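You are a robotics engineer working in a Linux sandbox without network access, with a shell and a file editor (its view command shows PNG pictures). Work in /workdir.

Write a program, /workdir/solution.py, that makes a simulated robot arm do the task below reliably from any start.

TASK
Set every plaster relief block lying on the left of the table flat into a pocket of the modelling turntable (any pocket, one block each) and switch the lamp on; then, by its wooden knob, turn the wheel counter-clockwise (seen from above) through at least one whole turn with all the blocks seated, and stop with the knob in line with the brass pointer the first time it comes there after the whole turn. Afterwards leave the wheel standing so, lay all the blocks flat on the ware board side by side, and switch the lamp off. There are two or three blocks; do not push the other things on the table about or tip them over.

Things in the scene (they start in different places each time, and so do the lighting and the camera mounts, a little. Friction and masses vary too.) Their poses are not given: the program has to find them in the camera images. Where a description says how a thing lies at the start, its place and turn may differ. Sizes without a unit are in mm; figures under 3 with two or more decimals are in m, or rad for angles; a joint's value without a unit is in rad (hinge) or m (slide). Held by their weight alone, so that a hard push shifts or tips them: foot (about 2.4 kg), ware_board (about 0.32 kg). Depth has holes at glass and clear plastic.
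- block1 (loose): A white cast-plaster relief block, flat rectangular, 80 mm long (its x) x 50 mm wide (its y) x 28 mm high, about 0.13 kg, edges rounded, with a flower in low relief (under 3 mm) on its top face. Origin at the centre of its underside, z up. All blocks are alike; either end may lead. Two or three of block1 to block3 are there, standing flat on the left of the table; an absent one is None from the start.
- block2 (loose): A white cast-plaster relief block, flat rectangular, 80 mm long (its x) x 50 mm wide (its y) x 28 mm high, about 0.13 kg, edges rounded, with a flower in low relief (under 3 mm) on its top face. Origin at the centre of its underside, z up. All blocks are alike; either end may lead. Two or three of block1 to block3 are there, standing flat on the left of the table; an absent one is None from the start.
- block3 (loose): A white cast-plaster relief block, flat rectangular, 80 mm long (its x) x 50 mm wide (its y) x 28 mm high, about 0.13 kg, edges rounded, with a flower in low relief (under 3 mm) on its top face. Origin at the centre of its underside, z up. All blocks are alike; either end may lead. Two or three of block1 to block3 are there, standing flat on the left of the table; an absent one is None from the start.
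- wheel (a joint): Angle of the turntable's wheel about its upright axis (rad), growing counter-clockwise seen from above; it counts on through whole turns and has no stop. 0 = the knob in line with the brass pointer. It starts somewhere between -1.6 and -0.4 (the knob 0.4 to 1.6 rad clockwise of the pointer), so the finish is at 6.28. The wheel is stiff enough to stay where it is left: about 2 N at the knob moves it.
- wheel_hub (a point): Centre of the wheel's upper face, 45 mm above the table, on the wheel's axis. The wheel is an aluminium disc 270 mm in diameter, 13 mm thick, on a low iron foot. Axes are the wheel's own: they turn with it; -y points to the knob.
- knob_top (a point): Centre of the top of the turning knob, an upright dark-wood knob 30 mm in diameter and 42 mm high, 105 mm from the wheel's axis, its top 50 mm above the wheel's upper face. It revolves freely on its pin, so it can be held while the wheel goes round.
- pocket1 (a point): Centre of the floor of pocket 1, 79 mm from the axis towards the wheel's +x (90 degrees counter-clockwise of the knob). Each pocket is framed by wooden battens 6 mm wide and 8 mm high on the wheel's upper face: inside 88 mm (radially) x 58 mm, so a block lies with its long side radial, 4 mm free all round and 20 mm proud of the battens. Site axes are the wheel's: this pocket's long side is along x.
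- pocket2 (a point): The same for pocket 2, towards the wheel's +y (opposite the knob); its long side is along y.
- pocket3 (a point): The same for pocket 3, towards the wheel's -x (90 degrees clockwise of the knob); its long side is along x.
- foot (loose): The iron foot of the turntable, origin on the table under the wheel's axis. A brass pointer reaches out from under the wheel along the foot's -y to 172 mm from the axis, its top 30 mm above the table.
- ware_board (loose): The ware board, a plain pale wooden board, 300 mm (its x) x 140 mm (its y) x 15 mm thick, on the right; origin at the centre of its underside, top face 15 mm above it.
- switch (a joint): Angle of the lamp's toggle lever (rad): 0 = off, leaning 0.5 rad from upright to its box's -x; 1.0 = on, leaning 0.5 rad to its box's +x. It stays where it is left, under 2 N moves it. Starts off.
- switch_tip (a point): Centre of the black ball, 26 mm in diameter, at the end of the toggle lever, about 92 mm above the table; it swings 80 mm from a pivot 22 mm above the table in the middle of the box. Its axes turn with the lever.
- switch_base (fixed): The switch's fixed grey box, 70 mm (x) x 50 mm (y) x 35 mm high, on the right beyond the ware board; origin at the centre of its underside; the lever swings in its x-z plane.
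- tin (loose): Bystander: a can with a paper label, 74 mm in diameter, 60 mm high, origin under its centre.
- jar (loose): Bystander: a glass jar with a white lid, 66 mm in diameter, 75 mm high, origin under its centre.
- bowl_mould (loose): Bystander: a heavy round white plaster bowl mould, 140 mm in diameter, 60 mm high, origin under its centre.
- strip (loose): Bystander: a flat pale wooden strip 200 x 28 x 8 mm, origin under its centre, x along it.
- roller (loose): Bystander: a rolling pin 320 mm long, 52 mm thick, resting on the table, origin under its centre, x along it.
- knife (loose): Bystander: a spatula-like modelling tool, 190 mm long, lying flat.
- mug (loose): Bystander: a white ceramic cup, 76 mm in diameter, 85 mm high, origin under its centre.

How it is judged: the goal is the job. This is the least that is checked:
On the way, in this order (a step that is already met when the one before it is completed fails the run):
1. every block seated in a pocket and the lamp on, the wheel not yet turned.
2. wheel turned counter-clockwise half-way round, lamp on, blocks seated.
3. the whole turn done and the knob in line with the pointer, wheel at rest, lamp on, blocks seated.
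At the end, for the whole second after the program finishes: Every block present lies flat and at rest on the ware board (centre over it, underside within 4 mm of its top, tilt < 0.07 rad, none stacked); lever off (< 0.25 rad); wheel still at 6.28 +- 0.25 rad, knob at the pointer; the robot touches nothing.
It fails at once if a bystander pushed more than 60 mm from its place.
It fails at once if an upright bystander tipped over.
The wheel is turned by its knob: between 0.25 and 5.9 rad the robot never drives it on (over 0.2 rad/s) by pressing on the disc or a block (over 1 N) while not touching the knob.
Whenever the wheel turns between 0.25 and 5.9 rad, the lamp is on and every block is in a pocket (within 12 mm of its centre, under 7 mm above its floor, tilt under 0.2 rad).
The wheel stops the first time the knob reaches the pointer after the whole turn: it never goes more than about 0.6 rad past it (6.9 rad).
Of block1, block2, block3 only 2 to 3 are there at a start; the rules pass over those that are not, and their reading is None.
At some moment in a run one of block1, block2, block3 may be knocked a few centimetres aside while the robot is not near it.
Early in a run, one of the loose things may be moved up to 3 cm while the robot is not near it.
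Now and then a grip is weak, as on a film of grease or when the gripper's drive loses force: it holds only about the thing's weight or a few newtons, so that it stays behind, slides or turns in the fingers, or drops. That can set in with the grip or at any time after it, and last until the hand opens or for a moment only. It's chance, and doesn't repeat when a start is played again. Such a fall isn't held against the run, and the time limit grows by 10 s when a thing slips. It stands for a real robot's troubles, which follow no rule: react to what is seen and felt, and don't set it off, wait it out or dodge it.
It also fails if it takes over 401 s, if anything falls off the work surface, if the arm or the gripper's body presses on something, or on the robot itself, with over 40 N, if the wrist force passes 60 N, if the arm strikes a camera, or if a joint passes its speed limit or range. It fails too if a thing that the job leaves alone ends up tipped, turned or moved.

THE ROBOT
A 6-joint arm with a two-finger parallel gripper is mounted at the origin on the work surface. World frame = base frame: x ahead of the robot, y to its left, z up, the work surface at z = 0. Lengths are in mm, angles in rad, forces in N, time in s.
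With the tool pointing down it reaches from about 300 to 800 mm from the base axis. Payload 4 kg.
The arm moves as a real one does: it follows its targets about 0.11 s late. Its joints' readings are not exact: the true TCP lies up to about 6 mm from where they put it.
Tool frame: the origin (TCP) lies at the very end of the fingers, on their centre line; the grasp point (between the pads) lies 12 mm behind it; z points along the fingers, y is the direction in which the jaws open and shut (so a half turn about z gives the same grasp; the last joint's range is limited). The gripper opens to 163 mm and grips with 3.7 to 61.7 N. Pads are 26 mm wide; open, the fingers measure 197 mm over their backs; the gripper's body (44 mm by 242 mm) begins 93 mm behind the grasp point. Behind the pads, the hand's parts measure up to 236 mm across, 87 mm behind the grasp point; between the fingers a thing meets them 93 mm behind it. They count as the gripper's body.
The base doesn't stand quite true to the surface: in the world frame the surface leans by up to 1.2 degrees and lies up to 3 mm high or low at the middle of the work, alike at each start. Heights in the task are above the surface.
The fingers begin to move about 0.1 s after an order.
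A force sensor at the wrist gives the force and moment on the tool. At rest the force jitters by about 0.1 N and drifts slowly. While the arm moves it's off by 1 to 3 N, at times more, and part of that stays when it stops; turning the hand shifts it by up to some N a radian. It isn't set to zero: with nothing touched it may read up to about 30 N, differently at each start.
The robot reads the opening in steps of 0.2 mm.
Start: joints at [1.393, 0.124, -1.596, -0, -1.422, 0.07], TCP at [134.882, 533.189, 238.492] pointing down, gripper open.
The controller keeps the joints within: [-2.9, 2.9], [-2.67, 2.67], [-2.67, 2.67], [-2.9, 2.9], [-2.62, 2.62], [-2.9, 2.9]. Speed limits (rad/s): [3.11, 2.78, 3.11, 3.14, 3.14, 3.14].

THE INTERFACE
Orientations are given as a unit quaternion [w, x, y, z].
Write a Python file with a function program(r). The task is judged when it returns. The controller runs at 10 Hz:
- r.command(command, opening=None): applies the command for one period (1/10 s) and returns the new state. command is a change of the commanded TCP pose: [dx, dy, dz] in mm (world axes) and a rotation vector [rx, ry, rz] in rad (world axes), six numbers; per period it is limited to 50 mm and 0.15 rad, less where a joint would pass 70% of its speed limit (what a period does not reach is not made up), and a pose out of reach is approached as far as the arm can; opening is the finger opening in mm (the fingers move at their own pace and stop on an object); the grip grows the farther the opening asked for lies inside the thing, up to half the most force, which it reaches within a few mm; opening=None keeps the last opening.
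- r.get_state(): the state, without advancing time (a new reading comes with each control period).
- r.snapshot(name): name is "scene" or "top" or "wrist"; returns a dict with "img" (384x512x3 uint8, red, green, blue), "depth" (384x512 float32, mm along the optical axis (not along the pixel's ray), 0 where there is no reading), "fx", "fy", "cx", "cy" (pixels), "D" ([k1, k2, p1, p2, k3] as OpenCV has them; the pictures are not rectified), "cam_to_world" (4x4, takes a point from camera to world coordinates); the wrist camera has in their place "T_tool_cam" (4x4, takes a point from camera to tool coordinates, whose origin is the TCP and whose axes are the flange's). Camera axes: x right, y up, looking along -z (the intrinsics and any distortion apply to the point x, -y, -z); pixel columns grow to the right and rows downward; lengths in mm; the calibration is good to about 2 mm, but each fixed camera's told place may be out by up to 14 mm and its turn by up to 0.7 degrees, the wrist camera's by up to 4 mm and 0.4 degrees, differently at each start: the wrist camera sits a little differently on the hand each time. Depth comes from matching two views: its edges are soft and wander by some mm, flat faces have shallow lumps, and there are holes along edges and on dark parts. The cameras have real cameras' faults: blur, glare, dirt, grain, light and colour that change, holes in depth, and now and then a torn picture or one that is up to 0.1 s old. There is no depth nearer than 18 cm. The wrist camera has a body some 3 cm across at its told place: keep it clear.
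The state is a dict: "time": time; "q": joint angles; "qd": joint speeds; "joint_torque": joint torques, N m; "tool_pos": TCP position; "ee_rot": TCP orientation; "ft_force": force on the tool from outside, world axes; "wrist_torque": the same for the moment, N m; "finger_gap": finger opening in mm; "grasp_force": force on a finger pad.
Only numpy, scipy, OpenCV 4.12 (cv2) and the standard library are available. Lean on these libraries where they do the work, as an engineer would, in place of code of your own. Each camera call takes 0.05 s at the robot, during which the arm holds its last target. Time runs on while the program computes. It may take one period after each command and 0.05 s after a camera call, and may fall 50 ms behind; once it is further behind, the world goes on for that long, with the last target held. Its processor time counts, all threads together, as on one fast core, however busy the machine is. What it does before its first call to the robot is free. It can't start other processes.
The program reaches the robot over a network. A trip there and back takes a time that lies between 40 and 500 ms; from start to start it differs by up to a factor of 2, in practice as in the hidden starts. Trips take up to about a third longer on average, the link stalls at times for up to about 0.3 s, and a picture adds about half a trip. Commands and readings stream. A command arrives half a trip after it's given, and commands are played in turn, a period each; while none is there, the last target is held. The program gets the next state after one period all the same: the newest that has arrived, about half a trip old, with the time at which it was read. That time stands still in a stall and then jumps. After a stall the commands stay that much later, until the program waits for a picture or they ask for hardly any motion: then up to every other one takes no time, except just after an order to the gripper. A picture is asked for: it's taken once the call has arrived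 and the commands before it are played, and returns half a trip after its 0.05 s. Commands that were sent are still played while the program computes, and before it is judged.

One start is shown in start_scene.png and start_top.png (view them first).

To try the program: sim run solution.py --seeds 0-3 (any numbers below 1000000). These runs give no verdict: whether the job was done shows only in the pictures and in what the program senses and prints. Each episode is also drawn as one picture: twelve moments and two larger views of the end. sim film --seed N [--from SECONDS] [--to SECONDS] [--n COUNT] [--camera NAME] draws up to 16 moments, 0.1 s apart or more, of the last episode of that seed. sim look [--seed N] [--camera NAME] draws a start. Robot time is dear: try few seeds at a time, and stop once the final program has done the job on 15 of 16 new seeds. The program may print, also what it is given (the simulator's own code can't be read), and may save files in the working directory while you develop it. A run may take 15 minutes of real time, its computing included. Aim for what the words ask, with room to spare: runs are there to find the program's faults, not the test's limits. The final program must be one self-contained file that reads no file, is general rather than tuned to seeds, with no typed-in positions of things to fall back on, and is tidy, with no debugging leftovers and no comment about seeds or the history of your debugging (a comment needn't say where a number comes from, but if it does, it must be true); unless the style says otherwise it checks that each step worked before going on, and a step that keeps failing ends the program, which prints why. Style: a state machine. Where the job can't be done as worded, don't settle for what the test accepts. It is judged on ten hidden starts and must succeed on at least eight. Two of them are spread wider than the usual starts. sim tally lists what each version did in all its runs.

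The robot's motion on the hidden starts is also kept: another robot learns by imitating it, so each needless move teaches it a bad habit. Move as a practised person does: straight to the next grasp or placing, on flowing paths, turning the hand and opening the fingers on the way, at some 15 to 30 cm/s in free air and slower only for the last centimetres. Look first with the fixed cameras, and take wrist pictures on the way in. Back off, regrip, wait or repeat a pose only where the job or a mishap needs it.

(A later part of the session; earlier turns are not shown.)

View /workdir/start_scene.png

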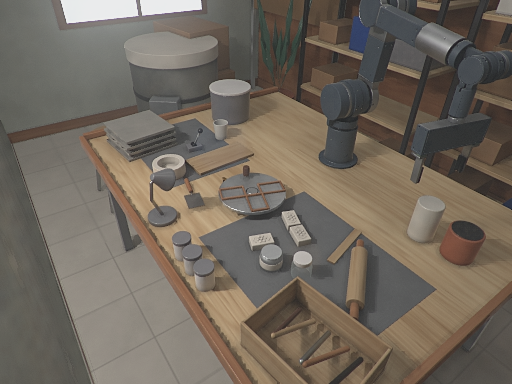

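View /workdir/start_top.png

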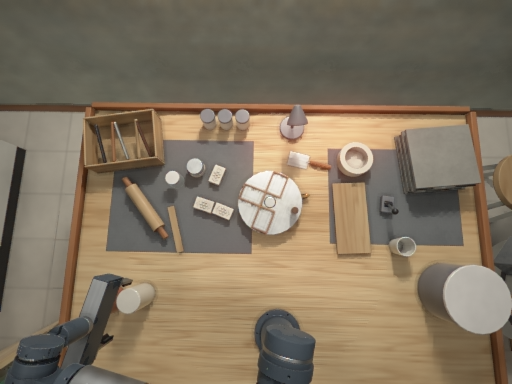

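```bash
cd /workdir; cat > solution.py <<'E'
"""Seat the plaster blocks on the turntable, light the lamp, crank one turn, lay the blocks
on the ware board and put the lamp out.

The top camera finds everything roughly; a wrist picture on the way in fixes each grasp and
placing. The job is a state machine (class Job). Lengths are in mm, angles in rad.
A pose is [x, y, z, yaw, tilt about x, tilt about y] of the downward-pointing hand.
"""
from collections import Counter
from dataclasses import dataclass
from enum import Enum, auto
from functools import lru_cache

import cv2
import numpy as np
from scipy.spatial.transform import Rotation

cv2.setNumThreads(1)

# The things
BLOCK_LENGTH, BLOCK_WIDTH, BLOCK_HEIGHT = 80.0, 50.0, 28.0
WHEEL_RADIUS, WHEEL_HEIGHT = 135.0, 45.0
POCKET_RADIUS, POCKET_FRAME, BATTEN_HEIGHT = 79.0, (94.0, 64.0), 8.0
KNOB_RADIUS, KNOB_HEIGHT = 105.0, 95.0
POINTER_HEIGHT = 30.0
BOARD_SIZE, BOARD_HEIGHT, BOARD_PITCH = (300.0, 140.0), 15.0, 82.0
BOX_SIZE, BOX_HEIGHT = (70.0, 50.0), 35.0
PIVOT_HEIGHT, LEVER_LENGTH, LEVER_LEAN, BALL_RADIUS = 22.0, 80.0, 0.5, 13.0

# The hand
PAD_HALF_WIDTH, FINGER_THICKNESS = 13.0, 17.0
BODY_HALF_SIZE, BODY_HEIGHT = (22.0, 121.0), 99.0
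GRIP_HEIGHT = 12.5          # fingertips over a held block's underside: clear of the battens
SQUEEZE = 12.0              # how far inside a block the opening is asked
KNOB_OPENING, BALL_OPENING = 50.0, 44.0

# The motion
PERIOD = 0.1
CRUISE_SPEED, CRANK_SPEED, LEVER_SPEED, CONTACT_SPEED = 270.0, 110.0, 80.0, 35.0
ACCELERATION = 500.0
MM_PER_RAD = 190.0          # weighs turning the hand against moving it
CLEARANCE = 22.0            # over whatever lies under the path
LOOK_BACK = 35.0            # the wrist camera sees best what lies just ahead of the fingers
BUMP_FORCE = 20.0
MAX_FAILURES = 5


class Stuck(Exception):
    """The job cannot go on."""


# ---------------------------------------------------------------- geometry

def unit(angle):
    return np.array([np.cos(angle), np.sin(angle)])


def bearing(vector):
    return float(np.arctan2(vector[1], vector[0]))


def wrap(angle, period=2 * np.pi):
    return (angle + period / 2) % period - period / 2


def distance(a, b):
    """Horizontal distance between points, or between many points and one."""
    return np.linalg.norm(np.asarray(a)[..., :2] - np.asarray(b)[..., :2], axis=-1)


def local(points, centre, yaw):
    """Horizontal coordinates of points in a frame at centre, turned by yaw."""
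    axes = np.column_stack([unit(yaw), unit(yaw + np.pi / 2)])
    return (np.asarray(points)[..., :2] - centre[:2]) @ axes


def outside(points, half_size):
    """Distance of points from a rectangle about the origin; negative inside it."""
    beyond = np.abs(points) - half_size
    return np.linalg.norm(np.maximum(beyond, 0), axis=-1) + np.minimum(beyond.max(axis=-1), 0)


def grid(centre, half_size, step):
    axes = [np.arange(-(h // step), h // step + 1) * step for h in np.broadcast_to(half_size, 2)]
    return np.stack(np.meshgrid(*axes), axis=-1).reshape(-1, 2) + np.asarray(centre)[:2]


def hand_rotation(pose):
    return Rotation.from_rotvec([*pose[4:], 0]) * Rotation.from_euler("xz", [np.pi, pose[3]])


def measured_rotation(state):
    return Rotation.from_quat(np.roll(state["ee_rot"], -1))


class Plane:
    """A roughly level plane. Its own two coordinates agree with x and y at `point`."""

    def __init__(self, point, normal=(0, 0, 1)):
        self.point = np.array(point, float)
        self.normal = np.array(normal, float) / np.linalg.norm(normal)
        self.slope = float(np.arccos(min(self.normal[2], 1)))
        self.tilt = np.array([-self.normal[1], self.normal[0]]) / np.sinc(self.slope / np.pi)
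        self.axes = Rotation.from_rotvec([*self.tilt, 0]).as_matrix()[:, :2]

    def raised(self, height):
        return Plane(self.point + height * self.normal, self.normal)

    def lift(self, coordinates):
        return self.point + self.axes @ (np.asarray(coordinates)[:2] - self.point[:2])

    def height(self, points):
        return points @ self.normal.astype(points.dtype) - float(self.point @ self.normal)

    def pose(self, coordinates, height, yaw):
        """The hand square to the plane, `height` above it."""
        return np.array([*(self.lift(coordinates) + height * self.normal), yaw, *self.tilt])

    def fitted(self, points, window, noise=0.8):
        """The dominant plane among the points within `window` of this one."""
        points = points[np.abs(self.height(points)) < window].astype(float)
        if len(points) < 150:
            return self
        counts, edges = np.histogram(self.height(points), np.arange(-window, window + 1, 1.0))
        plane = self.raised(edges[np.argmax(np.convolve(counts, np.ones(5), "same"))] + 0.5)
        for band in (6, 4, 3, 2.5):
            plane = plane_through(points[np.abs(plane.height(points)) < band * noise])
        return plane


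def plane_through(points):
    centre = points.mean(axis=0)
    offsets = points - centre
    normal = np.linalg.eigh(offsets.T @ offsets)[1][:, 0]
    return Plane(centre, normal * np.sign(normal[2]))


# ---------------------------------------------------------------- pictures

def intrinsics(shot):
    return np.array([[shot["fx"], 0, shot["cx"]], [0, shot["fy"], shot["cy"]], [0, 0, 1]])


@lru_cache
def lens_tables(matrix, distortion, shape):
    """Rectifying maps, and the ray of each rectified pixel."""
    matrix = np.reshape(matrix, (3, 3))
    maps = cv2.initUndistortRectifyMap(matrix, np.array(distortion), None, matrix, shape[::-1], cv2.CV_32FC1)
    rows, columns = np.indices(shape)
    rays = np.dstack([columns, rows, np.ones(shape)]) @ np.linalg.inv(matrix).T
    return maps, rays.astype(np.float32)


class View:
    """A depth picture as world points (NaN in holes)."""

    def __init__(self, shot, cam_to_world, coarse):
        self.coarse = coarse
        matrix = intrinsics(shot)
        maps, rays = lens_tables(tuple(matrix.ravel()), tuple(shot["D"]), shot["depth"].shape)
        depth = cv2.remap(shot["depth"], *maps, cv2.INTER_NEAREST)
        depth[depth <= 0] = np.nan
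        rotation = cam_to_world[:3, :3] * [1, -1, -1]
        self.eye = cam_to_world[:3, 3]
        self.projection = matrix @ rotation.T
        self.points = cv2.transform(rays * depth[..., None], np.column_stack([rotation, self.eye]))

    def cloud(self, stride):
        points = self.points[::stride, ::stride].reshape(-1, 3)
        return points[np.isfinite(points[:, 2])]

    def sampler(self, image, plane):
        """A function that reads the image where given coordinates on the plane appear."""
        homography = self.projection @ np.column_stack([plane.axes, plane.lift((0, 0)) - self.eye])

        def read(coordinates):
            pixels = cv2.perspectiveTransform(np.asarray(coordinates, np.float32), homography)
            return cv2.remap(image, pixels, None, cv2.INTER_LINEAR)
        return read

    def evidence(self, plane, below, above):
        """Sampler of +1 where a surface lies in the plane, -1 where the view passes under it,
        and 0 where there is a hole or something higher in the way."""
        height = plane.height(self.points)
        image = np.where(height < above, np.clip((height + below) / (0.4 * below), -1, 1), 0)
        return self.sampler(cv2.GaussianBlur(image.astype(np.float32), (0, 0), 0.8), plane)


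def calibrated_mount(shot, gap):
    """The wrist camera's place on the hand, corrected by where the dark pads' tips appear."""
    mount = shot["T_tool_cam"].copy()
    rotation = mount[:3, :3] * [1, -1, -1]

    def project(points, eye):
        return cv2.projectPoints((points - eye) @ rotation, np.zeros(3), np.zeros(3),
                                 intrinsics(shot), shot["D"])[0].reshape(-1, 2)

    brightness = cv2.GaussianBlur(np.sqrt(shot["img"].astype(np.float32).sum(axis=2)), (0, 0), 1.0)
    tip = np.array([[11.2, 9, 0], [11.2, 0, 0], [9.5, 0, 0], [0, 6, 0], [-9.5, 0, 0],
                    [-11.2, 0, 0], [-11.6, 0, -10]])
    shifts = grid((0, 0), 13, 0.5)
    jacobian, residual = [], []
    for side in (1, -1):
        outline = (tip + [0, gap / 2, 0]) * [1, side, 1]
        corners = project(outline, mount[:3, 3])
        light, dark = [], []
        for a, b in zip(corners, corners[1:]):
            length = np.linalg.norm(b - a)
            across = side * np.array([a[1] - b[1], b[0] - a[0]]) / length
            for along in np.arange(1, length, 2) / length:
                light.append(a + along * (b - a) + 1.2 * across)
                dark.append(a + along * (b - a) - 1.2 * across)
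        light, dark = (cv2.remap(brightness, (shifts[:, None] + pixels).astype(np.float32), None,
                                 cv2.INTER_LINEAR) for pixels in (light, dark))
        residual.append(shifts[np.argmax((light - dark).sum(axis=1))])
        jacobian.append(np.column_stack([(project(outline, mount[:3, 3] + step) - corners).mean(axis=0)
                                         for step in np.eye(3)]))
    correction = np.linalg.lstsq(np.vstack(jacobian), np.concatenate(residual), rcond=None)[0]
    if np.linalg.norm(correction) > 8:
        return None
    mount[:3, 3] += correction
    return mount


# ---------------------------------------------------------------- shape matching

@dataclass
class Match:
    centre: np.ndarray
    yaw: float
    agreement: float        # of what was seen with the shape, -1 to 1
    seen: float             # share of the shape that was seen


def rectangle_outline(length, width, step):
    corners = np.array([[1, 1], [-1, 1], [-1, -1], [1, -1], [1, 1]]) * [length / 2, width / 2]
    sides = []
    for a, b in zip(corners, corners[1:]):
        count = max(2, round(np.linalg.norm(b - a) / step))
        sides.append(a + np.outer((np.arange(count) + 0.5) / count, b - a))
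    return np.vstack(sides)


def template(outline, weights):
    """Points and weights from outline(offset) at each offset in `weights`."""
    rings = [outline(offset) for offset in weights]
    return np.vstack(rings), np.repeat(list(weights.values()), [len(ring) for ring in rings])


def rectangle_template(size, band):
    return template(lambda out: rectangle_outline(size[0] + 2 * out, size[1] + 2 * out, size[0] / 9),
                    {-size[1] / 3: 1, -3 * band: 1, -band: 1, band: -1, 3 * band: -1.3})


def rim_template():
    ring = unit(np.linspace(0, 2 * np.pi, 72, endpoint=False)).T
    return template(lambda out: (WHEEL_RADIUS + out) * ring, {-12: 0.5, -5: 0.5, -1.5: 1, 1.5: -1, 5: -0.5, 12: -0.5})


def batten_template():
    """The three pockets' frames, with the knob towards +x."""
    def frames(out):
        frame = rectangle_outline(*np.add(POCKET_FRAME, 2 * out), 8) + [POCKET_RADIUS, 0]
        return np.vstack([local(frame, np.zeros(2), -k * np.pi / 2) for k in (1, 2, 3)])
    return template(frames, {-5: -1, -1.5: 1, 1.5: 1, 5: -1})


def best_match(parts, centres, yaws, step, yaw_step):
    """The best place of a shape made of (evidence, template) parts: tries every centre with
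    every yaw, then closes in on the winner."""
    weights = np.concatenate([part_weights for _, (_, part_weights) in parts]).astype(np.float32)

    def readings(centres, yaws):
        columns = []
        for evidence, (points, _) in parts:
            turned = np.float32([local(points, np.zeros(2), -yaw) for yaw in yaws])
            placed = np.float32(centres)[:, None, None] + turned
            columns.append(evidence(placed.reshape(-1, len(points), 2)))
        return np.hstack(columns)

    for _ in range(5):
        values = readings(centres, yaws)
        best = int(np.argmax(values @ weights))
        centre, yaw = centres[best // len(yaws)], yaws[best % len(yaws)]
        step, yaw_step = step / 2, yaw_step / 2
        centres, yaws = grid(centre, 2.1 * step, step), yaw + yaw_step * np.arange(-2, 3)
    seen = np.abs(values[best]) @ np.abs(weights)
    return Match(centre, float(yaw), float(values[best] @ weights / max(seen, 1e-6)),
                 float(seen / np.abs(weights).sum()))


def find_rectangles(view, plane, size, centres, step, below, count=1):
    """Up to `count` rectangular faces that lie in the plane and stand out from their surroundings."""
    evidence = view.evidence(plane, below, 12 if view.coarse else 5)
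    shape = rectangle_template(size, 2.5 if view.coarse else 1.3)
    core = evidence(grid((0, 0), size[1] / 3, size[1] / 6.1)[:, None] + centres)
    centres = centres[(core.mean(axis=0) > 0.2) & ((core < -0.5).mean(axis=0) < 0.1)]
    yaw_step = 0.175 if size[0] < 100 else 0.1
    matches = []
    while len(centres) and len(matches) < count:
        match = best_match([(evidence, shape)], centres[::1 + len(centres) // 600],
                           np.arange(0, np.pi, yaw_step), step, yaw_step)
        if match.agreement < 0.5:
            break
        matches.append(match)
        centres = centres[outside(local(centres, match.centre, match.yaw), np.divide(size, 2)) > size[1] / 3]
    return matches


# ---------------------------------------------------------------- the things

@dataclass
class Wheel:
    centre: np.ndarray
    knob: float             # bearing of the knob from the axis; counts on through whole turns
    face: Plane

    def pocket(self, index):
        """Centre and bearing of pocket 1, 2 or 3."""
        yaw = self.knob + index * np.pi / 2
        return self.centre + POCKET_RADIUS * unit(yaw), yaw

    def knob_centre(self):
        return self.centre + KNOB_RADIUS * unit(self.knob)


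@dataclass(eq=False)
class Block:
    centre: np.ndarray      # of the upper face
    yaw: float              # of the long side
    top: Plane
    place: int = None       # the pocket or board slot it has been put in


def find_wheel_roughly(view, table, centres):
    """The wheel in a top picture: a disc at its height with the knob standing on it."""
    face = table.raised(WHEEL_HEIGHT)
    disc = view.evidence(face, 10, 60)
    inner = disc(grid((0, 0), 80, 40)[:, None] + centres)
    centres = centres[inner.mean(axis=0) > 0.6]
    if not len(centres):
        return None
    rim = best_match([(disc, rim_template())], centres, np.zeros(1), 10, 0)
    knob = best_match([(view.evidence(table.raised(KNOB_HEIGHT), 12, 20),
                        (grid((KNOB_RADIUS, 0), 12, 3), np.ones(81)))],
                      rim.centre[None], np.arange(-np.pi, np.pi, 0.03), 1e-3, 0.03)
    if rim.agreement < 0.6 or knob.agreement < -0.3:
        return None
    return Wheel(rim.centre, knob.yaw, face)


def find_wheel(view, table, guess, yaw_range=0.18):
    """The wheel in a wrist picture, by its rim and its battens."""
    points = view.cloud(3)
    face = table.raised(WHEEL_HEIGHT).fitted(points[distance(points, guess.centre) < WHEEL_RADIUS + 30], 6)
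    if abs(face.height(table.raised(WHEEL_HEIGHT).lift(face.point))) > 4 or face.slope > 0.05:
        face = table.raised(WHEEL_HEIGHT)
    rim = (view.evidence(face, 4, 12), rim_template())
    battens = (view.evidence(face.raised(BATTEN_HEIGHT), 3.5, 5), batten_template())
    disc = best_match([rim], grid(guess.centre, 56, 7), np.zeros(1), 7, 0)
    match = best_match([rim, battens], grid(disc.centre, 3, 3),
                       guess.knob + np.arange(-yaw_range, yaw_range, 0.025), 3, 0.025)
    if match.agreement < 0.6 or match.seen < 0.08:
        return None
    return Wheel(match.centre, match.yaw, face)


def find_pointer(view, table, wheel, bearings):
    """Bearing of the pointer from the wheel's axis: a narrow tongue outside the rim."""
    along = np.arange(WHEEL_RADIUS + 8, 166, 3)
    tongue = template(lambda out: np.column_stack([along, np.full(len(along), out)]),
                      {-16: -1, -11: -1, -2: 2, 2: 2, 11: -1, 16: -1})
    evidence = view.evidence(table.raised(POINTER_HEIGHT), 8, 8)
    match = best_match([(evidence, tongue)], wheel.centre[None], bearings, 1e-3, 0.02)
    return match.yaw if match.agreement * match.seen > 0.3 else None


def find_blocks(view, table, near, reach):
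    """Blocks in a wrist picture, level or not, whatever they lie on; the nearest first."""
    points = view.points[::2, ::2]
    height = table.height(points)
    kernel = np.ones((3, 3), np.uint8)
    rise = (cv2.dilate(np.nan_to_num(height, nan=-1e3), kernel)
            - cv2.erode(np.nan_to_num(height, nan=1e3), kernel))
    smooth = (rise < 5) & (height > 18) & (height < 135) & (distance(points, near) < reach + 40)
    _, labels, stats, _ = cv2.connectedComponentsWithStats(smooth.astype(np.uint8), connectivity=4)
    areas = stats[:, cv2.CC_STAT_AREA]
    found = []
    for label in [i for i in np.argsort(-areas) if i > 0 and areas[i] > 120][:6]:
        patch = points[labels == label].astype(float)
        top = plane_through(patch).fitted(patch, 4, noise=0.6)
        if top.slope > 0.8 or any(distance(top.point, block.centre) < 25 for _, block in found):
            continue
        if top.slope < 0.06:
            top = Plane(top.point, table.normal)
        span = min(distance(patch, top.point).max() + 10, 110)
        centres = grid(top.point, span, 5)
        for match in find_rectangles(view, top, (BLOCK_LENGTH, BLOCK_WIDTH),
                                     centres[distance(centres, near) < reach], 5, 4, count=3):
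            if match.agreement > 0.7 and match.seen > 0.35:
                centre = top.lift(match.centre)
                found.append((match.agreement * match.seen, Block(centre, match.yaw, Plane(centre, top.normal))))
    blocks = []
    for _, block in sorted(found, key=lambda item: -item[0]):
        if all(distance(block.centre, other.centre) > 30 for other in blocks):
            blocks.append(block)
    return sorted(blocks, key=lambda block: distance(block.centre, near))


def lies_flat(view, support, centre, yaw):
    """False if the picture shows that no block lies flat on the support there."""
    top = support.raised(BLOCK_HEIGHT)
    inset, tolerance = (16, 10) if view.coarse else (7, 4.5)
    spots = grid((0, 0), (BLOCK_LENGTH / 2 - inset, BLOCK_WIDTH / 2 - inset), 3)
    error = np.nan_to_num(np.abs(top.height(view.points)) > tolerance).astype(np.float32)
    return view.sampler(error, top)((centre + local(spots, np.zeros(2), -yaw))[None]).mean() < 0.15


def find_lever(view, table, near):
    """The switch in a wrist picture: its pivot, the bearing the lever leans to, and the ball."""
    boxes = find_rectangles(view, table.raised(BOX_HEIGHT), BOX_SIZE, grid(near, 45, 5), 5, 4)
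    if not boxes:
        return None
    box = boxes[0]
    points = view.cloud(1)
    points = points[distance(points, box.centre) < 60].astype(float)
    height, offsets = table.height(points), local(points, box.centre, box.yaw)
    lever = (height > 55) & (np.abs(offsets[:, 1]) < 18)
    if lever.sum() < 20:
        return None
    lean = box.yaw + (np.pi if np.median(offsets[lever, 0]) < 0 else 0)
    pivot = table.raised(PIVOT_HEIGHT).lift(box.centre)
    ball = pivot + LEVER_LENGTH * np.array([*np.sin(LEVER_LEAN) * unit(lean), np.cos(LEVER_LEAN)])
    skin = points[lever & (height > 86)]
    if len(skin) > 80:
        ball = np.median(skin, axis=0) - [0, 0, 0.7 * BALL_RADIUS]
        for _ in range(12):
            radii = np.linalg.norm(skin - ball, axis=1)
            errors = np.clip(radii - BALL_RADIUS, -1.5, 1.5)
            ball = ball + np.linalg.lstsq((skin - ball) / radii[:, None], errors, rcond=None)[0]
    return pivot, lean, ball


def finger_room(obstacles, pose, opening):
    """How far the open fingers stay from the obstacle points that reach up to their tips."""
    offsets = (obstacles - pose[:3]) @ hand_rotation(pose).as_matrix()
    offsets = offsets[offsets[:, 2] < 3]
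    across = np.abs(offsets[:, 1]) - (opening + FINGER_THICKNESS) / 2
    gaps = outside(np.column_stack([offsets[:, 0], across]), (PAD_HALF_WIDTH, FINGER_THICKNESS / 2))
    return float(np.sort(gaps)[5]) if len(gaps) > 5 else np.inf


# ---------------------------------------------------------------- the arm

def rounded(corners, radius=40.0):
    """A dense path through the corner poses, with the corners cut by parabolas."""
    corners = [c for i, c in enumerate(corners) if i == 0 or np.abs(c - corners[i - 1]).max() > 1e-6]
    path = [corners[0]]
    blend = np.linspace(0, 1, 13)[:, None]
    for before, corner, after in zip(corners, corners[1:], corners[2:]):
        entry, leave = (corner + (other - corner) * min(0.5, radius / max(np.linalg.norm((other - corner)[:3]), 1))
                        for other in (before, after))
        path += list((1 - blend) ** 2 * entry + 2 * blend * (1 - blend) * corner + blend ** 2 * leave)
    return np.array(path + [corners[-1]])


def timed(path, speed=CRUISE_SPEED, gentle_start=False, gentle_end=False):
    """One pose per period along the path, from rest to rest, slower in bends and at gentle ends."""
    scaled = path * [1, 1, 1, MM_PER_RAD, MM_PER_RAD, MM_PER_RAD]
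    knots = np.r_[0, np.cumsum(np.linalg.norm(np.diff(scaled, axis=0), axis=1))]
    if knots[-1] < 0.1:
        return path[-1:]
    along, spacing = np.linspace(0, knots[-1], int(knots[-1]) + 3, retstep=True)

    def at(lengths, values):
        return np.column_stack([np.interp(lengths, knots, column) for column in values.T])

    bend = np.linalg.norm(at(along + 6, scaled) - 2 * at(along, scaled) + at(along - 6, scaled), axis=1) / 36
    bend[(along < 6) | (along > along[-1] - 6)] = 0
    limit = np.minimum(speed, np.sqrt(1.5 * ACCELERATION / np.maximum(bend, 1e-6)))
    if gentle_start:
        limit = np.minimum(limit, 1.5 * CONTACT_SPEED + 6 * np.maximum(along - 6, 0))
    if gentle_end:
        limit = np.minimum(limit, CONTACT_SPEED + 5 * np.maximum(along[-1] - along - 10, 0))
    limit[[0, -1]] = 0
    gain = 2 * ACCELERATION * along
    squared = np.minimum(np.minimum.accumulate(limit ** 2 - gain) + gain,
                         np.minimum.accumulate((limit ** 2 + gain)[::-1])[::-1] - gain)
    speeds = np.sqrt(np.maximum(squared, 0))
    times = np.r_[0, np.cumsum(2 * spacing / (speeds[1:] + speeds[:-1]))]
    lengths = np.interp(np.linspace(0, times[-1], int(np.ceil(times[-1] / PERIOD)) + 1), times, along)
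    return at(np.convolve(np.r_[lengths, lengths[-1], lengths[-1]], [0.25, 0.5, 0.25], "valid"), path)


class Arm:
    """Keeps the commanded pose and streams poses to the robot."""

    def __init__(self, robot):
        self.robot = robot
        self.state = robot.get_state()
        self.pose = self.measured_pose(0.0)
        self.opening = self.state["finger_gap"]
        self.empty_below = None     # while holding: a finger gap under this means it is gone

    def measured_pose(self, near_yaw):
        rotation = measured_rotation(self.state)
        tilt = Plane((0, 0, 0), -rotation.as_matrix()[:, 2]).tilt
        yaw = bearing((Rotation.from_rotvec([*tilt, 0]).inv() * rotation).as_matrix()[:, 0])
        return np.array([*self.state["tool_pos"], near_yaw + wrap(yaw - near_yaw), *tilt])

    def step(self, pose):
        turn = (hand_rotation(pose) * hand_rotation(self.pose).inv()).as_rotvec()
        self.state = self.robot.command([*(pose - self.pose)[:3], *turn], self.opening)
        self.pose = np.array(pose)

    def hold(self, periods):
        for _ in range(periods):
            self.step(self.pose)

    def lost_grip(self):
        return self.empty_below is not None and self.state["finger_gap"] < self.empty_below

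    def grip(self, opening, empty_below):
        self.opening, self.empty_below = opening, empty_below
        self.hold(4)

    def release(self, opening):
        self.opening, self.empty_below = opening, None
        self.hold(3)

    def follow(self, poses, opening=None, force_limit=BUMP_FORCE):
        """Plays the poses; stops and returns False on a bump or if what is held is lost.
        A new opening is taken once the hand has left the spot."""
        start, rest_force = self.pose, self.state["ft_force"]
        for count, pose in enumerate(poses):
            if opening is not None and (distance(pose, start) > 15 or count >= 0.6 * (len(poses) - 1)):
                self.opening = opening
            stride = pose - self.pose
            self.step(pose)
            if np.linalg.norm(self.state["ft_force"] - rest_force) > force_limit:
                back = self.measured_pose(self.pose[3]) - self.pose
                self.follow_blindly(timed(np.array([self.pose, self.pose + back])))
                return False
            if self.lost_grip():
                self.follow_blindly(poses[count + 1:count + 2] - stride / 2)
                return False
        return True

    def follow_blindly(self, poses):
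        for pose in poses:
            self.step(pose)

    def picture(self, camera):
        """A snapshot with the arm at rest."""
        self.hold(2)
        for _ in range(3):
            shot = self.robot.snapshot(camera)
            self.state = self.robot.get_state()
            if np.abs(self.state["qd"][:3]).max() < 0.02:
                break
        measured = self.measured_pose(self.pose[3])
        if np.linalg.norm((measured - self.pose)[:3]) > 6 or np.abs(measured - self.pose)[3:].max() > 0.04:
            self.pose = measured
        return shot

    def easiest_yaw(self, position, yaw):
        """Of the two equal grasps, the one with less turning that keeps the last joint in range."""
        neutral = bearing(position)
        options = [y for y in neutral + wrap(yaw - neutral, np.pi) + np.pi * np.arange(-1, 2) if abs(y - neutral) < 2.3]
        return min(options, key=lambda y: abs(y - self.pose[3]) + 0.3 * abs(y - neutral))


# ---------------------------------------------------------------- the job

class State(Enum):
    SURVEY = auto()
    CHOOSE = auto()
    PICK = auto()
    SEAT = auto()
    LAY = auto()
    SEARCH = auto()
    SWITCH = auto()
    CRANK = auto()
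    CONFIRM = auto()
    DONE = auto()


@dataclass
class Grasp:
    block: Block
    width: float
    turn: float             # the hand's yaw less the block's: 0 across it, a right angle along it
    shift: float            # of the hand from the block's centre, along the pads
    opening: float
    pose: np.ndarray

    def pose_over(self, support, centre, yaw, height):
        """The hand, at that yaw, with the block's underside `height` over the support at centre."""
        return support.pose(centre + self.shift * unit(yaw), GRIP_HEIGHT + height, yaw)


class Job:
    """Each state is a method that acts, checks the result and returns the next state."""

    def __init__(self, robot):
        self.robot = robot
        self.arm = Arm(robot)
        self.failures = Counter()
        self.table = Plane((0, 0, 0))   # as the wrist camera saw it last
        self.top_shift = np.zeros(2)    # takes the top camera's x, y to the arm's
        self.top_aligned = False
        self.mount = self.scenery = self.wheel = self.board = self.switch_centre = None
        self.blocks = []
        self.grasp = None
        self.missing = None
        self.finish = None              # the knob's bearing at the end of the turn
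        self.on_bearing = None          # where the lever leans when the lamp is on
        self.lamp_on = self.turned = self.knob_astray = False

    def run(self):
        handlers = {State.SURVEY: self.survey, State.CHOOSE: self.choose, State.PICK: self.pick,
                    State.SEAT: self.seat, State.LAY: self.lay, State.SEARCH: self.search,
                    State.SWITCH: self.switch, State.CRANK: self.crank, State.CONFIRM: self.confirm}
        state = State.SURVEY
        while state is not State.DONE:
            state = handlers[state]()

    def report(self, message):
        print(f"{self.arm.state['time']:6.1f} s  {message}")

    def failed(self, reason, next_state=State.CHOOSE):
        self.report(reason)
        self.failures[reason] += 1
        if self.failures[reason] >= MAX_FAILURES:
            raise Stuck(f"{reason} ({MAX_FAILURES} times)")
        return next_state

    # ------------------------------------------------------------ looking

    def look_from_top(self):
        """A top picture and the table's plane in it."""
        shot = self.robot.snapshot("top")
        cam_to_world = np.array(shot["cam_to_world"])
        cam_to_world[:2, 3] += self.top_shift
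        view = View(shot, cam_to_world, coarse=True)
        points = view.cloud(3)
        return view, Plane((0, 0, 0)).fitted(points[distance(points, (0, 0)) < 850], 35, noise=2.5)

    def look_from_wrist(self):
        shot = self.arm.picture("wrist")
        hand = np.eye(4)
        hand[:3, :3], hand[:3, 3] = measured_rotation(self.arm.state).as_matrix(), self.arm.state["tool_pos"]
        view = View(shot, hand @ self.mount, coarse=False)
        table = self.table.fitted(view.cloud(4), 10 if self.top_aligned else 22)
        if table.slope < 0.05:
            self.table = table
        return view

    def align_top(self, correction):
        """Moves all that only the top camera has seen by the error found in it."""
        self.top_shift = self.top_shift + correction
        self.scenery[:, :2] += correction
        self.board.centre = self.board.centre + correction
        self.switch_centre = self.switch_centre + correction
        if not self.top_aligned:
            self.wheel.centre = self.wheel.centre + correction
            for block in self.blocks:
                block.centre[:2] += correction
        self.top_aligned = True

    def slot(self, index):
        """Centre and long-side bearing of a block's place on the board."""
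        along = (index - (len(self.blocks) - 1) / 2) * BOARD_PITCH
        return self.board.centre + along * unit(self.board.yaw), self.board.yaw + np.pi / 2

    def place(self, index):
        return self.slot(index) if self.turned else self.wheel.pocket(index)

    def check_placed(self, view, support):
        """Takes back the place of each block that is seen not to lie flat in it."""
        astray = [block for block in self.blocks
                  if block.place is not None and not lies_flat(view, support, *self.place(block.place))]
        for block in astray:
            self.note_position(block, *self.place(block.place))
            block.place = None
        return not astray

    def note_position(self, block, centre, yaw):
        support = WHEEL_HEIGHT if distance(centre, self.wheel.centre) < WHEEL_RADIUS else 0
        block.centre, block.yaw = self.table.raised(support + BLOCK_HEIGHT).lift(centre), yaw

    # ------------------------------------------------------------ moving

    def obstacles(self):
        """x, y and height over the table of everything the hand has to clear."""
        held = self.grasp.block if self.grasp else None
        things = [(self.wheel.centre, WHEEL_RADIUS, WHEEL_HEIGHT + BATTEN_HEIGHT),
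                  (self.wheel.knob_centre(), 15, KNOB_HEIGHT),
                  (self.switch_centre, 50, PIVOT_HEIGHT + LEVER_LENGTH + BALL_RADIUS)]
        things += [(block.centre, 30, self.table.height(block.centre)) for block in self.blocks if block is not held]
        points = [self.scenery]
        for centre, radius, height in things:
            spots = grid(centre, radius, 15)
            spots = spots[distance(spots, centre) <= radius]
            points.append(np.column_stack([spots, np.full(len(spots), height)]))
        return np.vstack(points)

    def travel(self, goal, opening=None):
        """One flowing move to the goal: up out of the spot, then as low as the things under it allow."""
        start, goal = self.arm.pose, np.array(goal)
        shares = np.linspace(0, 1, 17)
        line = start + shares[:, None] * (goal - start)
        obstacles = self.obstacles()
        gaps = distance(line[:, None], obstacles)
        hang = GRIP_HEIGHT if self.grasp else 0
        heights = np.maximum(np.where(gaps < 70, obstacles[:, 2], BLOCK_HEIGHT).max(axis=1) + hang,
                             np.where(gaps < 140, obstacles[:, 2], 0).max(axis=1) - BODY_HEIGHT)
        floor = heights + CLEARANCE + [self.table.lift(pose)[2] for pose in line]
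        floor[0] = max(min(floor[0], max(floor[1:].max(), start[2])), start[2])
        floor[-1] = max(floor[-1], goal[2])
        line[:, 2] = floor
        corners, index = [start, line[0]], 0
        while index < len(line) - 1:
            slopes = (floor[index + 1:] - floor[index]) / (shares[index + 1:] - shares[index])
            index = len(line) - 1 - int(np.argmax(slopes[::-1] > slopes.max() - 4))
            corners.append(line[index])
        rising = floor[0] > start[2] + 15
        if not rising:
            del corners[1]
        return self.arm.follow(timed(rounded(corners), gentle_start=rising), opening)

    def travel_to_look(self, target, height, opening=None):
        """Goes to where the wrist camera has the target pose in plain view."""
        goal = np.array(target)
        goal[:2] -= LOOK_BACK * unit(goal[3])
        goal[2] += height
        goal[4:] = self.table.tilt
        return self.travel(goal, opening)

    def descend(self, target, opening=None, force_limit=BUMP_FORCE):
        """From the looking pose over onto the target's axis and down it, gently at the end."""
        start = self.arm.pose
        over = np.array(target)
        over[:3] -= hand_rotation(target).as_matrix()[:, 2] * max(start[2] - target[2] - 25, 30)
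        if opening is not None:
            self.arm.opening = opening
        return self.arm.follow(timed(rounded([start, over, target], 25), gentle_end=True), force_limit=force_limit)

    def headroom(self, pose):
        """How far the gripper's body stays from the tall things."""
        tall = self.scenery[self.scenery[:, 2] > self.table.height(pose[:3]) + BODY_HEIGHT - 10]
        return outside(local(tall, pose, pose[3]), BODY_HALF_SIZE).min(initial=np.inf)

    # ------------------------------------------------------------ states

    def survey(self):
        """Finds everything with the top camera and calibrates the wrist camera."""
        if self.mount is None:
            self.mount = calibrated_mount(self.robot.snapshot("wrist"), self.arm.state["finger_gap"])
        if self.mount is None:
            return self.failed("the fingertips are not seen in the wrist picture", State.SURVEY)
        view, table = self.look_from_top()

        def spots(step):
            points = grid((450, 0), (400, 750), step)
            return points[(distance(points, (0, 0)) > 250) & (distance(points, (0, 0)) < 850)]

        self.wheel = find_wheel_roughly(view, table, spots(10))
        if self.wheel is None:
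            return self.failed("the wheel is not found", State.SURVEY)
        fine = spots(7)
        fine = fine[distance(fine, self.wheel.centre) > WHEEL_RADIUS]
        left, wide = fine[fine[:, 1] > self.wheel.centre[1] - 60], spots(14)
        boards = find_rectangles(view, table.raised(BOARD_HEIGHT), BOARD_SIZE,
                                 wide[wide[:, 1] < self.wheel.centre[1]], 14, 7)
        if not boards:
            return self.failed("the ware board is not found", State.SURVEY)
        self.board = boards[0]
        boxes = find_rectangles(view, table.raised(BOX_HEIGHT), BOX_SIZE,
                                fine[fine[:, 1] < self.board.centre[1] - BOARD_SIZE[1] / 2], 7, 12)
        if not boxes:
            return self.failed("the switch is not found", State.SURVEY)
        self.switch_centre = boxes[0].centre
        faces = find_rectangles(view, table.raised(BLOCK_HEIGHT), (BLOCK_LENGTH, BLOCK_WIDTH), left, 7, 11, count=3)
        top = self.table.raised(BLOCK_HEIGHT)
        self.blocks = [Block(top.lift(face.centre), face.yaw, top) for face in faces if face.agreement > 0.65]
        if len(self.blocks) < 2:
            return self.failed("fewer than two blocks are found", State.SURVEY)

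        height = table.height(view.points)
        steady = cv2.morphologyEx(np.nan_to_num(height), cv2.MORPH_OPEN, np.ones((3, 3), np.uint8))
        scenery = np.dstack([view.points[..., :2], steady])[(steady > 35) & (height < 230)][::2].astype(float)
        self.scenery = scenery[(distance(scenery, self.wheel.centre) > WHEEL_RADIUS + 10)
                               & (distance(scenery, (0, 0)) > 200) & (distance(scenery, self.arm.pose) > 130)]
        self.report(f"found {len(self.blocks)} blocks, the wheel, the board and the switch")
        return State.CHOOSE

    def choose(self):
        """Picks the next thing to do from what has been done."""
        if self.missing:
            return State.SEARCH
        if any(block.place is None for block in self.blocks):
            return State.PICK
        if not self.turned:
            return State.CRANK if self.lamp_on else State.SWITCH
        if self.knob_astray:
            return State.CRANK
        return State.SWITCH if self.lamp_on else State.CONFIRM

    def pick(self):
        """Takes the nearest block that is not yet where it belongs."""
        loose = [block for block in self.blocks if block.place is None]
        block = min(loose, key=lambda b: distance(b.centre, self.arm.pose) - 3 * b.centre[2])
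        yaw = self.arm.easiest_yaw(block.centre, block.yaw)
        if not self.travel_to_look(np.r_[block.centre, yaw, 0, 0], 70, BLOCK_WIDTH + 16):
            return self.failed("the hand bumped on its way to a block")
        view = self.look_from_wrist()
        seen = [b for b in find_blocks(view, self.table, block.centre, 60) if not self.is_placed_one(b)]
        if not seen:
            self.missing = block
            return self.failed("a block is not where it was")
        block = min(loose, key=lambda b: distance(b.centre, seen[0].centre))
        if not self.top_aligned:
            self.align_top(np.clip((seen[0].centre - block.centre)[:2], -20, 20))
        block.centre, block.yaw, block.top = seen[0].centre, seen[0].yaw, seen[0].top
        grasp = self.best_grasp(view, block)
        if not self.descend(grasp.pose, grasp.opening):
            return self.failed("the fingers bumped on their way down to a block")
        self.arm.grip(grasp.width - SQUEEZE, grasp.width - SQUEEZE / 2)
        self.grasp = grasp
        return State.LAY if self.turned else State.SEAT

    def is_placed_one(self, seen):
        return any(block.place is not None and distance(self.place(block.place)[0], seen.centre) < 25
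                   and abs(block.centre[2] - seen.centre[2]) < 12 for block in self.blocks)

    def best_grasp(self, view, block):
        """Across the middle if the fingers have room there, otherwise the next best."""
        points = view.cloud(2)
        points = points[distance(points, block.centre) < 100].astype(float)
        own = outside(local(points, block.centre, block.yaw), (BLOCK_LENGTH / 2, BLOCK_WIDTH / 2)) < 4
        obstacles = points[~own]
        options = []
        for width, turn, shift, spare, cost in (
                (BLOCK_WIDTH, 0, 0, 16, 0), (BLOCK_WIDTH, 0, 0, 10, 1), (BLOCK_WIDTH, 0, 10, 10, 2),
                (BLOCK_WIDTH, 0, -10, 10, 2), (BLOCK_LENGTH, np.pi / 2, 0, 12, 3),
                (BLOCK_WIDTH, 0, 20, 8, 4), (BLOCK_WIDTH, 0, -20, 8, 4)):
            yaw = self.arm.easiest_yaw(block.centre, block.yaw + turn)
            pose = block.top.pose(block.centre[:2] + shift * unit(yaw), GRIP_HEIGHT - BLOCK_HEIGHT, yaw)
            room = finger_room(obstacles, pose, width + spare)
            options.append((cost + 3 * max(4 - room, 0), Grasp(block, width, turn, shift, width + spare, pose)))
            if options[-1][0] == 0:
                break
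        return min(options, key=lambda option: option[0])[1]

    def seat(self):
        """Carries the held block to the handiest free pocket and sets it in."""
        def pose_in(index):
            centre, yaw = self.wheel.pocket(index)
            return self.grasp.pose_over(self.wheel.face, centre, self.arm.easiest_yaw(centre, yaw + self.grasp.turn), 0.5)

        def effort(index):
            pose = pose_in(index)
            return (distance(pose, self.arm.pose) + 100 * abs(pose[3] - self.arm.pose[3])
                    + 20 * max(40 - self.headroom(pose), 0) + 1000 * self.is_covered(pose))

        self.wheel.face = self.table.raised(WHEEL_HEIGHT)
        index = min(set((1, 2, 3)) - {block.place for block in self.blocks}, key=effort)
        if not self.travel_to_look(pose_in(index), 60 + 40 * self.failures["the pockets are not seen"]):
            return self.carrying_failed(State.SEAT)
        view = self.look_from_wrist()
        wheel = find_wheel(view, self.table, self.wheel)
        if wheel is None:
            return self.failed("the pockets are not seen", State.SEAT)
        self.wheel = wheel
        return self.set_down(pose_in(index), index, State.SEAT)

    def lay(self):
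        """Carries the held block to the farthest free slot on the board and lays it down."""
        free = set(range(len(self.blocks))) - {block.place for block in self.blocks}
        index = max(free, key=lambda i: distance(self.slot(i)[0], self.wheel.centre)
                    - 1000 * self.is_covered(self.slot(i)[0]))
        centre, yaw = self.slot(index)
        yaw = self.arm.easiest_yaw(centre, yaw + self.grasp.turn)
        if not self.travel_to_look(self.grasp.pose_over(self.table.raised(BOARD_HEIGHT), centre, yaw, 0), 60):
            return self.carrying_failed(State.LAY)
        points = self.look_from_wrist().cloud(3)
        expected = self.table.raised(BOARD_HEIGHT)
        surface = expected.fitted(points[distance(points, centre) < 120], 6)
        if surface is expected or surface.slope > 0.05:
            return self.failed("the board is not seen under the block", State.LAY)
        return self.set_down(self.grasp.pose_over(surface, centre, yaw, 0.5), index, State.LAY)

    def is_covered(self, spot):
        return any(block.place is None and block is not self.grasp.block and distance(block.centre, spot) < 60
                   for block in self.blocks)

    def set_down(self, pose, index, retry):
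        """Lowers the block and lets go. It is in place if it got all the way down without meeting anything."""
        block = self.grasp.block
        arrived = self.descend(pose, force_limit=8)
        if self.arm.lost_grip():
            return self.carrying_failed(retry)
        self.arm.release(self.grasp.opening)
        self.grasp = None
        block.centre, block.yaw = pose[:3] + [0, 0, BLOCK_HEIGHT - GRIP_HEIGHT], self.place(index)[1]
        if not arrived and self.arm.pose[2] > pose[2] + 3:
            return self.failed("a block met something on its way down")
        block.place = index
        self.report(f"a block lies {'on the board' if self.turned else f'in pocket {index}'}")
        return State.CHOOSE

    def carrying_failed(self, retry):
        if not self.arm.lost_grip():
            return self.failed("the hand bumped while carrying a block", retry)
        block, position = self.grasp.block, self.arm.state["tool_pos"]
        self.arm.opening, self.arm.empty_below, self.grasp = self.grasp.opening, None, None
        if distance(position, block.centre) > 30:
            self.note_position(block, position[:2], self.arm.pose[3])
            self.missing = block
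        return self.failed("a block slipped out of the fingers")

    def search(self):
        """Looks for the missing block from higher up, round where it was last."""
        block = self.missing
        self.travel_to_look(self.table.pose(block.centre, 0, self.arm.pose[3]), 200, BLOCK_WIDTH + 16)
        view = self.look_from_wrist()
        others = [b for b in self.blocks if b is not block and b.place is None]
        for seen in find_blocks(view, self.table, block.centre, 200):
            if not (self.is_placed_one(seen) or distance(seen.centre, self.switch_centre) < 40
                    or any(distance(seen.centre, b.centre) < 25 for b in others)):
                block.centre, block.yaw, self.missing = seen.centre, seen.yaw, None
                return State.CHOOSE
        return self.failed("the missing block is not found")

    def switch(self):
        """Checks the blocks from the top while the arm is out of the way, then throws the lever by its ball."""
        yaw = self.arm.pose[3] if self.turned else 0.0
        ball_height = PIVOT_HEIGHT + LEVER_LENGTH * np.cos(LEVER_LEAN)
        expected = self.switch_centre
        if self.lamp_on:
            expected = expected + LEVER_LENGTH * np.sin(LEVER_LEAN) * unit(self.on_bearing)
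        if not self.travel_to_look(self.table.pose(expected, ball_height, yaw), 55, BALL_OPENING):
            return self.failed("the hand bumped on its way to the switch")
        view = self.look_from_wrist()
        lever = find_lever(view, self.table, self.switch_centre)
        if lever is None:
            return self.failed("the switch is not seen")
        pivot, lean, ball = lever
        if self.on_bearing is None:
            self.on_bearing = lean + np.pi
            self.align_top(pivot[:2] - self.switch_centre)
        if not self.review_from_top():
            return self.failed("the top camera shows something out of place")

        towards = np.array([*unit(lean + wrap(self.on_bearing - lean, np.pi) * 0), 0])
        if abs(wrap(lean - self.on_bearing)) > np.pi / 2:
            towards = -towards
        start = np.arctan2((ball - pivot) @ towards, (ball - pivot)[2])
        angles = np.linspace(start, (LEVER_LEAN - 0.035) * (-1 if self.lamp_on else 1), 20)
        arc = LEVER_LENGTH * (np.outer(np.sin(angles), towards) + np.outer(np.cos(angles), self.table.normal))
        tips = ball + arc - arc[0] - [0, 0, 9]
        points = view.cloud(2)
        points = points[(distance(points, ball) < 110) & (distance(points, ball) > 22)].astype(float)
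        yaw = max(yaw + np.array([0, -0.5, 0.5, -1, 1, 1.5]),
                  key=lambda y: min(finger_room(points, np.r_[tips[0], y, 0, 0], BALL_OPENING), 8))
        swing = np.array([[*tip, yaw, *self.table.tilt] for tip in tips])
        if not self.descend(swing[0]):
            return self.failed("the fingers bumped on their way down to the lever")
        self.arm.grip(BALL_GRIP, BALL_GRIP + 0.5)
        self.arm.follow(timed(swing, LEVER_SPEED))
        thrown = not self.arm.lost_grip() and distance(self.arm.pose, swing[-1]) < 8
        self.arm.release(BALL_OPENING)
        if not thrown:
            return self.failed("the lever did not go over")
        self.lamp_on = not self.lamp_on
        self.report(f"the lamp is {'on' if self.lamp_on else 'off'}")
        return State.CHOOSE

    def review_from_top(self):
        """True if the blocks lie in their places and, after the turn, the knob stands at the pointer."""
        view, table = self.look_from_top()
        wheel = find_wheel_roughly(view, table, grid(self.wheel.centre, 50, 10))
        if self.turned:
            if wheel is not None and abs(wrap(wheel.knob - self.finish)) > 0.15:
                self.wheel.knob, self.knob_astray = self.finish + wrap(wheel.knob - self.finish), True
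            return self.check_placed(view, table.raised(BOARD_HEIGHT)) and not self.knob_astray
        boards = find_rectangles(view, table.raised(BOARD_HEIGHT), BOARD_SIZE, grid(self.board.centre, 56, 14), 14, 7)
        if boards:
            self.board = boards[0]
        return True

    def crank(self):
        """Checks the seating, takes the knob and leads it round to the pointer."""
        overview = self.table.pose((self.wheel.centre + self.wheel.knob_centre()) / 2, 0, 0.0)
        overview[0] = self.wheel.centre[0] - 25
        if not self.travel_to_look(overview, 190, KNOB_OPENING):
            return self.failed("the hand bumped on its way to the knob")
        view = self.look_from_wrist()
        wheel = find_wheel(view, self.table, self.wheel, 0.18 if self.finish is None else 0.6)
        if wheel is None:
            return self.failed("the wheel is not seen")
        self.wheel = wheel
        if self.finish is None:
            pointer = find_pointer(view, self.table, wheel, wheel.knob + np.arange(0.1, 2.0, 0.02))
            if pointer is None:
                return self.failed("the pointer is not seen")
            self.finish = pointer + 2 * np.pi
        if not self.turned and not self.check_placed(view, wheel.face):
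            return self.failed("a block is not seated")
        if not self.descend(wheel.face.pose(wheel.knob_centre(), KNOB_HEIGHT - WHEEL_HEIGHT - 21, 0.0)):
            return self.failed("the fingers bumped on their way down to the knob")
        free_force = self.arm.state["ft_force"]
        self.arm.grip(KNOB_GRIP, KNOB_GRIP + 2)
        arrived = self.lead_knob(free_force)
        self.arm.release(KNOB_OPENING)
        if not arrived:
            return self.failed("the knob did not come round")
        if not self.turned:
            for block in self.blocks:
                self.note_position(block, *wheel.pocket(block.place))
                block.place = None
        self.turned, self.knob_astray = True, False
        self.report("the knob stands at the pointer")
        return State.CHOOSE

    def lead_knob(self, free_force):
        """Moves the held knob along its circle, giving way to radial force so that the foot stays put."""
        arm, wheel = self.arm, self.wheel
        height = wheel.face.height(arm.pose[:3])
        line = np.zeros((2, 6))
        line[:, 0] = KNOB_RADIUS * np.array([wheel.knob, self.finish])
        radius = KNOB_RADIUS
        for angle in timed(line, CRANK_SPEED, True, True)[:, 0] / KNOB_RADIUS:
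            arm.step(wheel.face.pose(wheel.centre + radius * unit(angle), height, arm.pose[3]))
            wheel.knob = angle + wrap(bearing(arm.state["tool_pos"][:2] - wheel.centre) - angle)
            force = arm.state["ft_force"] - free_force
            if arm.lost_grip() or np.linalg.norm(force) > 30:
                return False
            push = force[:2] @ unit(wheel.knob)
            give = 0.012 * (push - np.clip(push, -1.5, 1.5))
            wheel.centre = wheel.centre + give * unit(wheel.knob)
            radius += give
        arm.hold(1)
        wheel.knob = self.finish
        return not arm.lost_grip()

    def confirm(self):
        """Lifts the hand clear and sees that the lever stayed off."""
        if not self.travel_to_look(np.r_[self.arm.pose[:3], self.arm.pose[3:]], 60):
            return self.failed("the hand bumped on its way up")
        lever = find_lever(self.look_from_wrist(), self.table, self.switch_centre)
        if lever is not None and (lever[2] - lever[0])[:2] @ unit(self.on_bearing) > -25:
            self.lamp_on = True
            return self.failed("the lever is not off")
        self.report("the job is done")
        return State.DONE


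BALL_GRIP, KNOB_GRIP = 17.0, 17.0


def program(r):
    try:
        Job(r).run()
    except Stuck as reason:
        print(f"Giving up: {reason}")
E
cat > dev/off.py <<'E'
import sys,pickle,glob,time,numpy as np
sys.path.insert(0,'/workdir');import solution as S
np.set_printoptions(precision=1,suppress=True,linewidth=200)
g0=pickle.load(open(sorted(glob.glob('data/g*.pkl'))[0],'rb'))
orig=S.best_match
def bm(*a,**k):
    m=orig(*a,**k);print('    m',len(a[1]),m.centre,'%.2f ag %.2f seen %.2f'%(m.yaw,m.agreement,m.seen));return m
S.best_match=bm
for f in sorted(glob.glob('data/g*.pkl')):
    d=pickle.load(open(f,'rb'))
    class R:
        def get_state(s):return g0['s']
        def snapshot(s,n):return d.get(n,g0[n])
    j=S.Job(R());t=time.process_time();print(f,j.survey(),time.process_time()-t,j.mount[:3,3]-g0['wrist']['T_tool_cam'][:3,3],len(j.scenery))
E
python3 dev/off.py
```

```text
    m 100 [558.1  72.5] 0.00 ag 0.65 seen 0.70
    m 1 [558.1  72.5] -2.57 ag 0.06 seen 0.51
    m 75 [ 448.2 -201.2] 0.01 ag 0.96 seen 0.71
    m 66 [ 531.4 -349.6] 0.42 ag 0.75 seen 0.61
    m 85 [286.8 336.9] 0.00 ag 0.98 seen 0.76
    m 64 [567.7 338.2] 0.03 ag 0.97 seen 0.73
    m 44 [475.8 309.3] 2.89 ag 0.95 seen 0.73
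   0.0 s  found 3 blocks, the wheel, the board and the switch
data/g17992176728.pkl State.CHOOSE 0.3759409309999997 [1.9 0.7 0.2] 6704
    m 102 [607.5  21.9] 0.00 ag 0.75 seen 0.66
    m 1 [607.5  21.9] -2.05 ag -0.08 seen 0.51
    m 78 [ 386.1 -344.8] 0.07 ag 0.98 seen 0.70
    m 37 [ 492.9 -496.6] 0.28 ag 0.64 seen 0.65
    m 88 [480.2 376.2] 2.00 ag 0.97 seen 0.74
    m 63 [430.3 213.5] 1.82 ag 0.90 seen 0.74
    m 32 [420.2 299.2] 2.06 ag 0.84 seen 0.76
   0.0 s  found 3 blocks, the wheel, the board and the switch
data/g17992176738.pkl State.CHOOSE 0.24720229900000001 [ 1.1  4.  -0.3] 11917
    m 106 [551.2 -80.6] 0.00 ag 0.80 seen 0.65
    m 1 [551.2 -80.6] -1.86 ag 0.49 seen 0.52
    m 80 [ 360.8 -293.1] 3.06 ag 0.95 seen 0.71
    m 41 [ 428.6 -455.9] 0.31 ag 0.59 seen 0.71
    m 70 [585.6 182. ] 1.10 ag 0.87 seen 0.75
    m 33 [621.5 259.4] 1.33 ag 0.82 seen 0.74
    m 13 [370.4 549.9] 0.36 ag 0.59 seen 0.65
   0.0 s  found 2 blocks, the wheel, the board and the switch
data/g1799217908614.pkl State.CHOOSE 0.2180587890000001 [1.9 0.7 0.2] 15384
    m 106 [590.  103.8] 0.00 ag 0.76 seen 0.66
    m 1 [590.  103.8] 2.90 ag -0.04 seen 0.55
    m 78 [ 352.  -275.6] 0.04 ag 0.97 seen 0.71
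    m 46 [ 450.4 -419.1] 2.92 ag 0.65 seen 0.59
    m 112 [489.4 371.4] 1.24 ag 0.97 seen 0.72
    m 80 [523.1 455. ] 1.21 ag 0.95 seen 0.72
    m 53 [579.5 291.4] 1.98 ag 0.94 seen 0.72
   0.0 s  found 3 blocks, the wheel, the board and the switch
data/g1799217908833.pkl State.CHOOSE 0.21947779200000017 [1.9 0.7 0.2] 14773
    m 106 [611.2  70. ] 0.00 ag 0.75 seen 0.67
    m 1 [611.2  70. ] -2.89 ag 0.48 seen 0.53
    m 74 [ 443.  -310.6] 0.11 ag 0.95 seen 0.72
    m 42 [ 511.2 -455. ] 0.28 ag 0.67 seen 0.67
    m 46 [398.8 215.2] 1.96 ag 0.96 seen 0.75
    m 28 [642.5 305.8] 3.00 ag 0.93 seen 0.75
    m 8 [398.4 490.9] 0.95 ag 0.72 seen 0.62
   0.0 s  found 3 blocks, the wheel, the board and the switch
data/g1799217908879.pkl State.CHOOSE 0.20899611799999995 [1.9 0.7 0.2] 6917
    m 99 [621.2  20.6] 0.00 ag 0.67 seen 0.69
    m 1 [621.3  20.6] -2.14 ag 0.20 seen 0.51
    m 74 [ 446.5 -262.5] 3.02 ag 0.95 seen 0.71
    m 47 [ 490.2 -429.2] 0.31 ag 0.77 seen 0.61
    m 65 [467.5 167.1] 0.89 ag 0.95 seen 0.76
    m 49 [628.1 332.5] 0.19 ag 0.95 seen 0.76
    m 29 [361.6 381.5] 0.14 ag 0.93 seen 0.75
   0.0 s  found 3 blocks, the wheel, the board and the switch
data/g1799217909713.pkl State.CHOOSE 0.2174068290000002 [1.9 0.7 0.2] 6431
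    m 106 [598.1 103.8] 0.00 ag 0.73 seen 0.66
    m 1 [598.1 103.7] 2.94 ag 0.16 seen 0.50
    m 76 [ 342.4 -295.8] 0.11 ag 0.97 seen 0.69
    m 49 [ 411.9 -438.4] 0.21 ag 0.70 seen 0.65
    m 74 [390.9 167.6] 2.95 ag 0.98 seen 0.74
    m 55 [368.6 354.8] 2.53 ag 0.89 seen 0.76
    m 35 [437.8 289.6] 2.78 ag 0.89 seen 0.77
   0.0 s  found 3 blocks, the wheel, the board and the switch
data/g1799217915814.pkl State.CHOOSE 0.2390894410000004 [1.9 0.7 0.2] 6501
    m 103 [588.1 -47.5] 0.00 ag 0.72 seen 0.68
    m 1 [588.1 -47.5] -2.81 ag 0.01 seen 0.51
    m 79 [ 378.2 -315.9] 3.12 ag 0.97 seen 0.69
    m 44 [ 491.6 -465.5] 0.10 ag 0.65 seen 0.68
    m 65 [431.2 316.3] 2.82 ag 0.98 seen 0.75
    m 45 [663.9 232.3] 2.88 ag 0.97 seen 0.73
    m 27 [515.6 203.9] 0.90 ag 0.91 seen 0.76
   0.0 s  found 3 blocks, the wheel, the board and the switch
data/g1799217915901.pkl State.CHOOSE 0.2477015490000003 [1.9 0.7 0.2] 6404
```

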